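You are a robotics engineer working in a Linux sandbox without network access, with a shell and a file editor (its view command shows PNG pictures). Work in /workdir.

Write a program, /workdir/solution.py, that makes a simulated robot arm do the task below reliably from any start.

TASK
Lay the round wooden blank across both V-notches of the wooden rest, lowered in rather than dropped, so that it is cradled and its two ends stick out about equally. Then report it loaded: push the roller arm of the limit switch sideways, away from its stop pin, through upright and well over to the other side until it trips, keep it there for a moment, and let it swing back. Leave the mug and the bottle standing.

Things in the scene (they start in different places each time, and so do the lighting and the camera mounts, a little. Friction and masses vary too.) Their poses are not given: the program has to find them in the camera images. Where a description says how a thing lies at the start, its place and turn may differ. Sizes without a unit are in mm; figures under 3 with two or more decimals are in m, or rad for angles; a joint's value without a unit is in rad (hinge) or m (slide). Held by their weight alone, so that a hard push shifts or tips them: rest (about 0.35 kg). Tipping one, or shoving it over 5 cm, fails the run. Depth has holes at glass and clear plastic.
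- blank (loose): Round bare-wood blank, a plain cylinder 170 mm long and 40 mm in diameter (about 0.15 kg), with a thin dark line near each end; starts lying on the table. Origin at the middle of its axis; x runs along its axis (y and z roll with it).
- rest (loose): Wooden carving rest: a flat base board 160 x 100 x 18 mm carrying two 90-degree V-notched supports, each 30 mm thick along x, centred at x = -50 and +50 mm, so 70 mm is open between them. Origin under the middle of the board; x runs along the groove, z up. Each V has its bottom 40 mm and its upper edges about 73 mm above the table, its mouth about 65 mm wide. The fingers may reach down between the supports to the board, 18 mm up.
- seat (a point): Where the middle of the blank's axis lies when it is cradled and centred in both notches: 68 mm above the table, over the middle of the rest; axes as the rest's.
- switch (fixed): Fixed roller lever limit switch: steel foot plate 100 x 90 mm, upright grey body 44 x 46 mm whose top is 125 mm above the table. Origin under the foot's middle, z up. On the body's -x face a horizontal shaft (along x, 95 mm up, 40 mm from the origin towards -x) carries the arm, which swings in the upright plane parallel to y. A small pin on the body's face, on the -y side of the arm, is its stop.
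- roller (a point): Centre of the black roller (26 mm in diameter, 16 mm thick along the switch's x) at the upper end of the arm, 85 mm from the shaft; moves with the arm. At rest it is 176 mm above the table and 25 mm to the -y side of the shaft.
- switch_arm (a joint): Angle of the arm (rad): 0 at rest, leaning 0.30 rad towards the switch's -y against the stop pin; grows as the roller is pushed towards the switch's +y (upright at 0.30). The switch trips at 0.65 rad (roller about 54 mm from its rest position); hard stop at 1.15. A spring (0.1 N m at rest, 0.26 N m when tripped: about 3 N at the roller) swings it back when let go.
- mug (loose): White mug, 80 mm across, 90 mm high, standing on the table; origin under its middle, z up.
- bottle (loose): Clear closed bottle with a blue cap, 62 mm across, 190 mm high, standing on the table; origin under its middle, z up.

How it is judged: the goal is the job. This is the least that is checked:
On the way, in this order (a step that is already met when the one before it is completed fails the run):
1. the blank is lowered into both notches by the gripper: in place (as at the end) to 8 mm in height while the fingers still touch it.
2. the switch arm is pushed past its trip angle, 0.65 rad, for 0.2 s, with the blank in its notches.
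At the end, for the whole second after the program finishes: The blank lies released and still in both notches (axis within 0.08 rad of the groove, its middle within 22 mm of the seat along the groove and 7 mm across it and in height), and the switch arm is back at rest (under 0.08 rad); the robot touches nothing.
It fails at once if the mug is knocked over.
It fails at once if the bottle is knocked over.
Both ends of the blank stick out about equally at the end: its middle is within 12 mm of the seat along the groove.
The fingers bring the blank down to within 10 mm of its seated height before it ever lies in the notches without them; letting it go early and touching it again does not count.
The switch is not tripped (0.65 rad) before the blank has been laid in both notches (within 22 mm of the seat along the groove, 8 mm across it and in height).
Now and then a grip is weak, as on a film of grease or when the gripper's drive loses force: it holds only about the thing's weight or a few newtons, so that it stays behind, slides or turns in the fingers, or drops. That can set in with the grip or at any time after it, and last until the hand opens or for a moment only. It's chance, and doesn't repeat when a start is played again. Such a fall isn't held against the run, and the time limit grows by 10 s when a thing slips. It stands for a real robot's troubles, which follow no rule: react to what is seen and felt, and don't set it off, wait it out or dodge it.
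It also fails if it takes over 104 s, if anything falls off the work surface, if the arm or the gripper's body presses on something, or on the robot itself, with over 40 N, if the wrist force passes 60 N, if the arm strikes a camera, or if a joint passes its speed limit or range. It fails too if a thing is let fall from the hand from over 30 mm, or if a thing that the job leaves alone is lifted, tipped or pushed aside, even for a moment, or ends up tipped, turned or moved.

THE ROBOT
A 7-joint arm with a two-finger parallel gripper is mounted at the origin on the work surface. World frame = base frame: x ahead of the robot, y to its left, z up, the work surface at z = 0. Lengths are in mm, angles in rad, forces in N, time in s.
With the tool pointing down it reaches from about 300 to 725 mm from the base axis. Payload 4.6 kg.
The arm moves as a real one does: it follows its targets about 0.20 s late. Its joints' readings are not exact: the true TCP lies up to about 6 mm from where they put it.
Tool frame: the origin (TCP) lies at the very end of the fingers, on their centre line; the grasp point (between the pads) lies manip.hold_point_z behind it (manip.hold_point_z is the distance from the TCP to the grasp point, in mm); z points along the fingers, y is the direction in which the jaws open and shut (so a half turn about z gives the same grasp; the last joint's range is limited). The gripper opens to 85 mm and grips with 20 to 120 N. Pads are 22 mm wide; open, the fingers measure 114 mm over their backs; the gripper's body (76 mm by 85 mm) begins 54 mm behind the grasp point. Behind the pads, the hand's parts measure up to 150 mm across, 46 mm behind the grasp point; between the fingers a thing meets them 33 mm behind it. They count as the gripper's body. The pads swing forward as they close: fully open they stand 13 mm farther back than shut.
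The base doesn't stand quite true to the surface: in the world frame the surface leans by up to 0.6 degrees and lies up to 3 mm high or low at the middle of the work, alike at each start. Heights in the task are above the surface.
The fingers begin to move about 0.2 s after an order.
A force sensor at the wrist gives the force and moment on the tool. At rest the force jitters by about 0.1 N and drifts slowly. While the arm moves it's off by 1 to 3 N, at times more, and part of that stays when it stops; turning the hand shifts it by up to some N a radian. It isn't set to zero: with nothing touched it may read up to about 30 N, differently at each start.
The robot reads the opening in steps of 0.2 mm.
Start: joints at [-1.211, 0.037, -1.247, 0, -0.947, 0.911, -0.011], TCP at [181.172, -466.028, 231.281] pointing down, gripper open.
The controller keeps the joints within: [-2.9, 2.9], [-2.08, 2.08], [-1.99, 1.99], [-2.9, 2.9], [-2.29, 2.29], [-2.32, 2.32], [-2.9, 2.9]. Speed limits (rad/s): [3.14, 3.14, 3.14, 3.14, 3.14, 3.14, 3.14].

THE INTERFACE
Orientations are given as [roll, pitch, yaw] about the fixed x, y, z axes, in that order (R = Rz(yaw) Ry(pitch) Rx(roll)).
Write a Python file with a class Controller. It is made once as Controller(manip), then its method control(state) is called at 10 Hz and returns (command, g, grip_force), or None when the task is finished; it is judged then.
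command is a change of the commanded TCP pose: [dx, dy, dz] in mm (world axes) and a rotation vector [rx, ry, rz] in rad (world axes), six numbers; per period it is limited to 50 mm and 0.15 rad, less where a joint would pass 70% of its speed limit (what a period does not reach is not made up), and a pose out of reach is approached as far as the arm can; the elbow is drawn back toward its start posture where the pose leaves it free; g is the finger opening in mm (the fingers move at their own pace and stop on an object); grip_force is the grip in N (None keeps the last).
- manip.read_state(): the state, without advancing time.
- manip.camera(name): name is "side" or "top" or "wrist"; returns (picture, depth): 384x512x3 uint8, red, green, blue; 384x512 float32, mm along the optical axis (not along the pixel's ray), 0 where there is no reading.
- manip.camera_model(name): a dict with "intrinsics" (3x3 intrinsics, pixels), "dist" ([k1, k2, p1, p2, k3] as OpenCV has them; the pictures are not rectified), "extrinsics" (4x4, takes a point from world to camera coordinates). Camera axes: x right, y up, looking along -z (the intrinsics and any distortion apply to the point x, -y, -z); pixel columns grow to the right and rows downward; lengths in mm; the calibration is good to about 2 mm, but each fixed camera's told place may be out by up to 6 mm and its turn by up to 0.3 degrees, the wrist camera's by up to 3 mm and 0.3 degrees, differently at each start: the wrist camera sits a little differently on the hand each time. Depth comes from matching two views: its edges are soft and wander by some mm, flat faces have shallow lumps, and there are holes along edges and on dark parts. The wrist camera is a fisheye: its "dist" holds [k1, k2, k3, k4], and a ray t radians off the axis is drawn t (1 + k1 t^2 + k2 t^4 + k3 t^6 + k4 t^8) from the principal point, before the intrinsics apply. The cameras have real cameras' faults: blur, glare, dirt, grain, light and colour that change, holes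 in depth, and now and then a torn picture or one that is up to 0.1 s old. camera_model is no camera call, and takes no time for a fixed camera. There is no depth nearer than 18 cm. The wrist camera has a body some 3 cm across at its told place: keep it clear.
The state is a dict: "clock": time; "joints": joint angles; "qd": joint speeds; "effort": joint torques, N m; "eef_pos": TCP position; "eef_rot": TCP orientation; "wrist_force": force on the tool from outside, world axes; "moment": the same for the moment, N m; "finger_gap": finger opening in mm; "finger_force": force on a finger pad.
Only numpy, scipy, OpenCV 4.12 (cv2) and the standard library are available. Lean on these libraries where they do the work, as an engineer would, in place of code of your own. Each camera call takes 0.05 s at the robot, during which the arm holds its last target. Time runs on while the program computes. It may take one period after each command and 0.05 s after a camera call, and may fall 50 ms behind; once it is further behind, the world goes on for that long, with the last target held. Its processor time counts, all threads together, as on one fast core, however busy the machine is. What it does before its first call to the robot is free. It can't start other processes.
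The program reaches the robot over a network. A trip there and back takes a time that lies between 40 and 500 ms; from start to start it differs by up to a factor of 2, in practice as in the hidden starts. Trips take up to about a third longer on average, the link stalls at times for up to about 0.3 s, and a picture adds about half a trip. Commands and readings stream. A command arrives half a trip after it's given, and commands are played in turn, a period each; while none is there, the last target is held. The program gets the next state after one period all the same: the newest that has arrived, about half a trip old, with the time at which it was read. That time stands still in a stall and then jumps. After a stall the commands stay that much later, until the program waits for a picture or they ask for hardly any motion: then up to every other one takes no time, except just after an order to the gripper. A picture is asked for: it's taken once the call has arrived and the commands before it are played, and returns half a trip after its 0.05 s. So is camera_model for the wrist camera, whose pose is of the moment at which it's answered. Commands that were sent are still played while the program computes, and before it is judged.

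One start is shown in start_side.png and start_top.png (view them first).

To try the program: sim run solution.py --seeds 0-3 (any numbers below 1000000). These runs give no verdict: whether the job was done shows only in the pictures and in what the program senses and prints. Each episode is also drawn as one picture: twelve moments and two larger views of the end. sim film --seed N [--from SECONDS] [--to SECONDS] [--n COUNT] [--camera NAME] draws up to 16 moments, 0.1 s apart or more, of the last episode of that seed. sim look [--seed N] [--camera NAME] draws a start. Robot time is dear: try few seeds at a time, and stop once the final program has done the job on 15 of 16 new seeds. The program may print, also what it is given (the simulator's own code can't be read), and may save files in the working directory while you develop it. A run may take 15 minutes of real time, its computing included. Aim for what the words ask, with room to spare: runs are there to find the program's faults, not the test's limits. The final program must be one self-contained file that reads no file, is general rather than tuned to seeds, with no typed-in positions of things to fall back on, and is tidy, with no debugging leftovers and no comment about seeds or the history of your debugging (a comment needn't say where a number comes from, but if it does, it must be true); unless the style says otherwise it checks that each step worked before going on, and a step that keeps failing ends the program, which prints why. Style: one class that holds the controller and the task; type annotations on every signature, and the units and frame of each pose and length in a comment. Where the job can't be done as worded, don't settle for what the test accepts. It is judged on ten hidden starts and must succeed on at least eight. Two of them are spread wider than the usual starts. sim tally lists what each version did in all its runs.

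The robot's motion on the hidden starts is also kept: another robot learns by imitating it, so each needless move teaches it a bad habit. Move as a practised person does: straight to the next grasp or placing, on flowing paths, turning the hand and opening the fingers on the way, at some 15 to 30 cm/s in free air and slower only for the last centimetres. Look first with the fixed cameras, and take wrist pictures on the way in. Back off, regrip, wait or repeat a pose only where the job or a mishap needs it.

View /workdir/start_side.png

View /workdir/start_top.png

```bash
cd /workdir; ls -la; sim --help; sim run --help; sim film --help; sim look --help; nproc; python3 -V; python3 -c "import matplotlib; print(matplotlib.__version__)"
```

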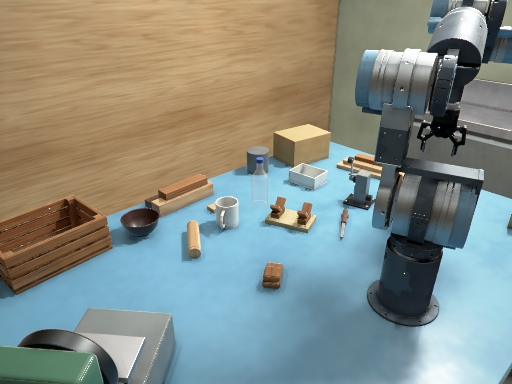

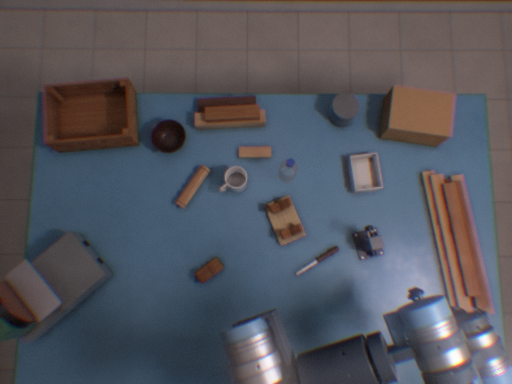

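```text
total 492
drwxr-xr-x  3 agent agent   4096 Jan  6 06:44 .
drwxr-xr-x 23 root  root    4096 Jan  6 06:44 ..
drwxr-xr-x  2 agent agent   4096 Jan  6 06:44 pics
-rw-r--r--  1 agent agent 229873 Jan  1  1970 start_side.png
-rw-r--r--  1 agent agent 256255 Jan  1  1970 start_top.png
usage: sim [-h] {run,look,film,tally} ...

positional arguments:
  {run,look,film,tally}

options:
  -h, --help            show this help message and exit
usage: sim run [-h] [--seeds SEEDS] [--film] program

positional arguments:
  program

options:
  -h, --help     show this help message and exit
  --seeds SEEDS
  --film
usage: sim film [-h] [--seed SEED] [--from START] [--to STOP] [--n N]
                [--camera CAMERA]

options:
  -h, --help       show this help message and exit
  --seed SEED
  --from START
  --to STOP
  --n N
  --camera CAMERA
usage: sim look [-h] [--seed SEED] [--camera CAMERA]

options:
  -h, --help       show this help message and exit
  --seed SEED
  --camera CAMERA
4
Python 3.13.15
Traceback (most recent call last):
  File "<string>", line 1, in <module>
    import matplotlib; print(matplotlib.__version__)
    ^^^^^^^^^^^^^^^^^
ModuleNotFoundError: No module named 'matplotlib'
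```

```bash
cd /workdir; for s in 0 1 2 3 4 5; do sim look --seed $s --camera top; sim look --seed $s --camera side; done; sim look --seed 0 --camera wrist; ls pics; python3 -c "import cv2,scipy,numpy; print(cv2.__version__,scipy.__version__,numpy.__version__)"; sim tally
```

```text
picture: /workdir/pics/look_1.png
picture: /workdir/pics/look_2.png
picture: /workdir/pics/look_3.png
picture: /workdir/pics/look_4.png
picture: /workdir/pics/look_5.png
picture: /workdir/pics/look_6.png
picture: /workdir/pics/look_7.png
picture: /workdir/pics/look_8.png
picture: /workdir/pics/look_9.png
picture: /workdir/pics/look_10.png
picture: /workdir/pics/look_11.png
picture: /workdir/pics/look_12.png
picture: /workdir/pics/look_13.png
look_1.png
look_10.png
look_11.png
look_12.png
look_13.png
look_2.png
look_3.png
look_4.png
look_5.png
look_6.png
look_7.png
look_8.png
look_9.png
4.12.0 1.16.1 2.3.5
no runs yet
```

```bash
cd /workdir; python3 -c "
import cv2,numpy as np
I=[cv2.imread(f'pics/look_{i}.png') for i in range(1,14)]
print([i.shape for i in I])
cv2.imwrite('a.png',np.vstack([np.hstack(I[0:6:2]),np.hstack(I[1:6:2]),np.hstack(I[6:12:2]),np.hstack(I[7:12:2])]))
"
```

View /workdir/a.png

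View /workdir/pics/look_13.png

```text
[(384, 512, 3), (384, 512, 3), (384, 512, 3), (384, 512, 3), (384, 512, 3), (384, 512, 3), (384, 512, 3), (384, 512, 3), (384, 512, 3), (384, 512, 3), (384, 512, 3), (384, 512, 3), (384, 512, 3)]
```

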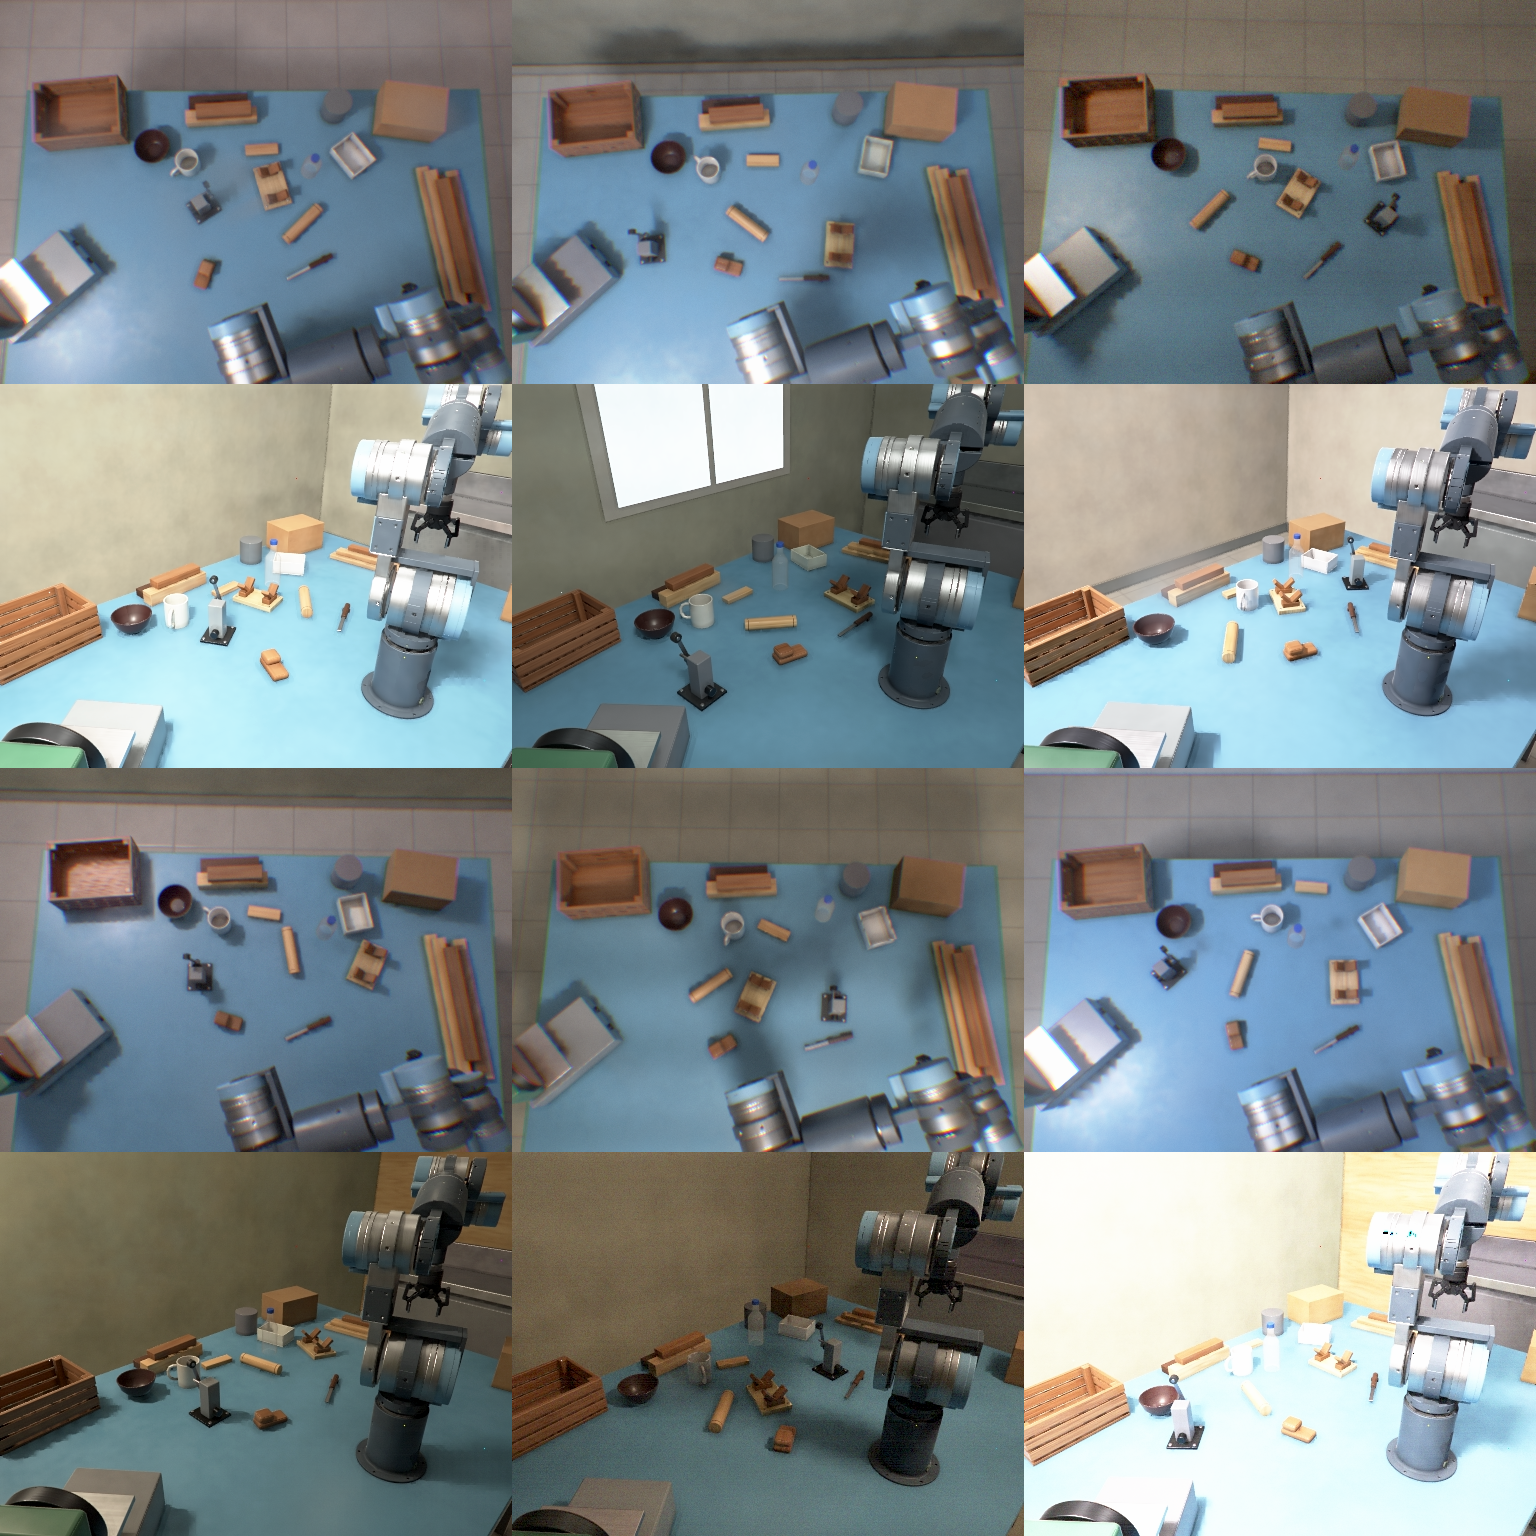

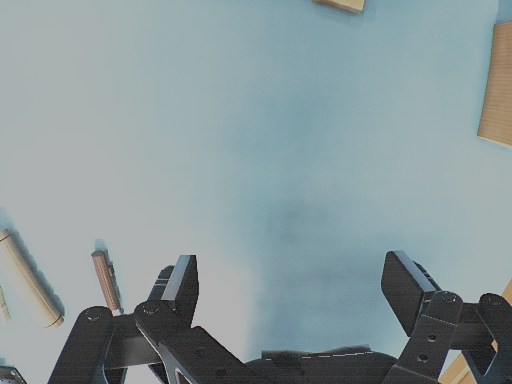

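```bash
cd /workdir; mkdir -p data; cat > grab.py <<'E'
import numpy as np, pickle, os
class Controller:
    def __init__(s,m): s.m=m
    def control(s,st):
        m=s.m; d={'state':st,'hp':m.hold_point_z}
        for n in ['top','side','wrist','top','side','top']:
            im,dp=m.camera(n); t=m.read_state()['clock']
            d.setdefault(n,[]).append((im,dp,m.camera_model(n)))
            print(n,t,m.read_state()['clock'])
        k=len(os.listdir('/workdir/data'))
        pickle.dump(d,open(f'/workdir/data/g{k}_{int(d["top"][0][0].sum())}.pkl','wb'))
        print(st,m.hold_point_z,[d[n][0][2] for n in ['top','side','wrist']], [a for a in dir(m) if a[0]!='_'])
        return None
E
time sim run grab.py --seeds 0-1; ls data
```

```text
seed 0: ran (3.86 s)
  peaks (forces smoothed over 0.04 s; joint_speed as a share of its limit): {'wrist_N': 0.04, 'joint_speed': 0.0}
  printed:
    top 0.2667 0.2667
    side 0.6417 0.6417
    wrist 1.0333 1.2833
    top 1.6667 1.6667
    side 2.0167 2.0167
    top 2.45 2.45
    {'clock': 0.0, 'joints': array([-1.21131400e+00,  3.71249416e-02, -1.24718763e+00,  6.22858694e-05,
           -9.47190465e-01,  9.10666069e-01, -1.12766451e-02]), 'qd': array([-3.67689790e-03, -2.50050784e-03, -2.85945759e-03,  4.85952062e-05,
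            1.28537898e-03,  5.02007359e-03,  4.61670502e-04]), 'effort': array([ 1.55024557e-01, -5.53787945e+01,  4.82696375e+01, -2.38296296e+00,
            7.16445305e+00, -1.45369370e-02,  6.40461327e-02]), 'eef_pos': array([ 181.1290257 , -465.85239626,  231.05613053]), 'eef_rot': array([-3.14152643e+00,  5.75740054e-04, -1.20005361e+00]), 'wrist_force': array([  7.85459641,  15.39814538, -25.81113266]), 'moment': array([ 0.50576614, -0.01727502,  0.14166558]), 'finger_force': 0.0, 'finger_gap': 85.412} 18.700000000000003 [{'intrinsics': array([[485.04,   0.  , 253.1 ],
           [  0.  , 485.04, 195.9 ],
           [  0.  ,   0.  ,   1.  ]]), 'dist': array([0.0227, 0.    , 0.    , 0.    , 0.    ]), 'extrinsics': array([[-7.28952763e-03, -9.99969434e-01,  2.82718384e-03,
             7.50934235e+00],
           [ 9.83628502e-01, -6.66125743e-03,  1.80084972e-01,
            -5.61176592e+02],
           [-1.80060635e-01,  4.09363299e-03,  9.83646994e-01,
            -1.66614389e+03],
           [ 0.00000000e+00,  0.00000000e+00,  0.00000000e+00,
             1.00000000e+00]])}, {'intrinsics': array([[407.28,   0.  , 253.74],
           [  0.  , 407.28, 197.18],
           [  0.  ,   0.  ,   1.  ]]), 'dist': array([-0.0003,  0.    ,  0.    ,  0.    ,  0.    ]), 'extrinsics': array([[-6.87775930e-01, -7.25674999e-01,  1.89753828e-02,
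             3.78412859e+02],
           [ 3.47361430e-01, -3.06042429e-01,  8.86384831e-01,
            -2.94353336e+02],
           [-6.37420039e-01,  6.16225468e-01,  4.62560122e-01,
            -1.08642350e+03],
           [ 0.00000000e+00,  0.00000000e+00,  0.00000000e+00,
             1.00000000e+00]])}, {'intrinsics': array([[335.44,   0.  , 255.5 ],
           [  0.  , 335.2 , 191.5 ],
           [  0.  ,   0.  ,   1.  ]]), 'dist': array([-0.012,  0.   ,  0.   ,  0.   ]), 'extrinsics': array([[-9.32098848e-01, -3.62203936e-01,  2.14230587e-04,
             1.60255642e+01],
           [ 3.45832069e-01, -8.90142841e-01, -2.96725297e-01,
            -4.38023409e+02],
           [ 1.07665766e-01, -2.76503220e-01,  9.54962854e-01,
            -5.27806023e+02],
           [ 0.00000000e+00,  0.00000000e+00,  0.00000000e+00,
             1.00000000e+00]])}] ['Unreachable', 'camera', 'camera_model', 'hold_point_z', 'read_state']
seed 1: ran (5.48 s)
  peaks (forces smoothed over 0.04 s; joint_speed as a share of its limit): {'wrist_N': 0.04, 'joint_speed': 0.0}
  printed:
    top 0.425 0.425
    side 1.025 1.025
    wrist 1.6917 2.0917
    top 2.7667 2.7667
    side 3.4 3.4
    top 4.0 4.0
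    {'clock': 0.0, 'joints': array([-1.21129891e+00,  3.71387645e-02, -1.24720866e+00,  4.72722960e-05,
           -9.47186204e-01,  9.10705965e-01, -1.13064579e-02]), 'qd': array([-0.00314967, -0.00116154,  0.00401924,  0.00316764,  0.00173795,
            0.00228336,  0.0014946 ]), 'effort': array([ 1.64356520e-01, -5.53093558e+01,  4.83030192e+01, -2.30030399e+00,
            7.22630813e+00,  1.21323767e-02,  6.29589099e-02]), 'eef_pos': array([ 181.1221738 , -465.83261596,  231.03950579]), 'eef_rot': array([-3.14154002e+00,  6.46388602e-04, -1.20001296e+00]), 'wrist_force': array([  2.37636641, -14.46445676,  -6.6499475 ]), 'moment': array([ 0.04182285, -0.01122075,  0.02288892]), 'finger_force': 0.0, 'finger_gap': 85.412} 18.700000000000003 [{'intrinsics': array([[485.04,   0.  , 253.1 ],
           [  0.  , 485.04, 195.9 ],
           [  0.  ,   0.  ,   1.  ]]), 'dist': array([0.0227, 0.    , 0.    , 0.    , 0.    ]), 'extrinsics': array([[-1.98493089e-02, -9.99796521e-01, -3.59475365e-03,
             3.21947482e+01],
           [ 9.82443420e-01, -2.01716358e-02,  1.85467063e-01,
            -5.56676666e+02],
           [-1.85501837e-01,  1.49750950e-04,  9.82643906e-01,
            -1.68695395e+03],
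           [ 0.00000000e+00,  0.00000000e+00,  0.00000000e+00,
             1.00000000e+00]])}, {'intrinsics': array([[407.28,   0.  , 253.74],
           [  0.  , 407.28, 197.18],
           [  0.  ,   0.  ,   1.  ]]), 'dist': array([-0.0003,  0.    ,  0.    ,  0.    ,  0.    ]), 'extrinsics': array([[-7.03358606e-01, -7.10659244e-01, -1.58148748e-02,
             3.96924280e+02],
           [ 3.23358416e-01, -3.39691191e-01,  8.83203957e-01,
            -2.78838335e+02],
           [-6.33029230e-01,  6.16095231e-01,  4.68722370e-01,
            -1.10535581e+03],
           [ 0.00000000e+00,  0.00000000e+00,  0.00000000e+00,
             1.00000000e+00]])}, {'intrinsics': array([[335.44,   0.  , 255.5 ],
           [  0.  , 335.2 , 191.5 ],
           [  0.  ,   0.  ,   1.  ]]), 'dist': array([-0.012,  0.   ,  0.   ,  0.   ]), 'extrinsics': array([[-9.32098712e-01, -3.62204287e-01,  2.14007346e-04,
             1.60246372e+01],
           [ 3.45832487e-01, -8.90142740e-01, -2.96725116e-01,
            -4.38023173e+02],
           [ 1.07665606e-01, -2.76503088e-01,  9.54962910e-01,
            -5.27806720e+02],
           [ 0.00000000e+00,  0.00000000e+00,  0.00000000e+00,
             1.00000000e+00]])}] ['Unreachable', 'camera', 'camera_model', 'hold_point_z', 'read_state']
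2 run
g0_71829793.pkl
g1_70825746.pkl

real	0m7.088s
user	0m0.053s
sys	0m0.001s
```

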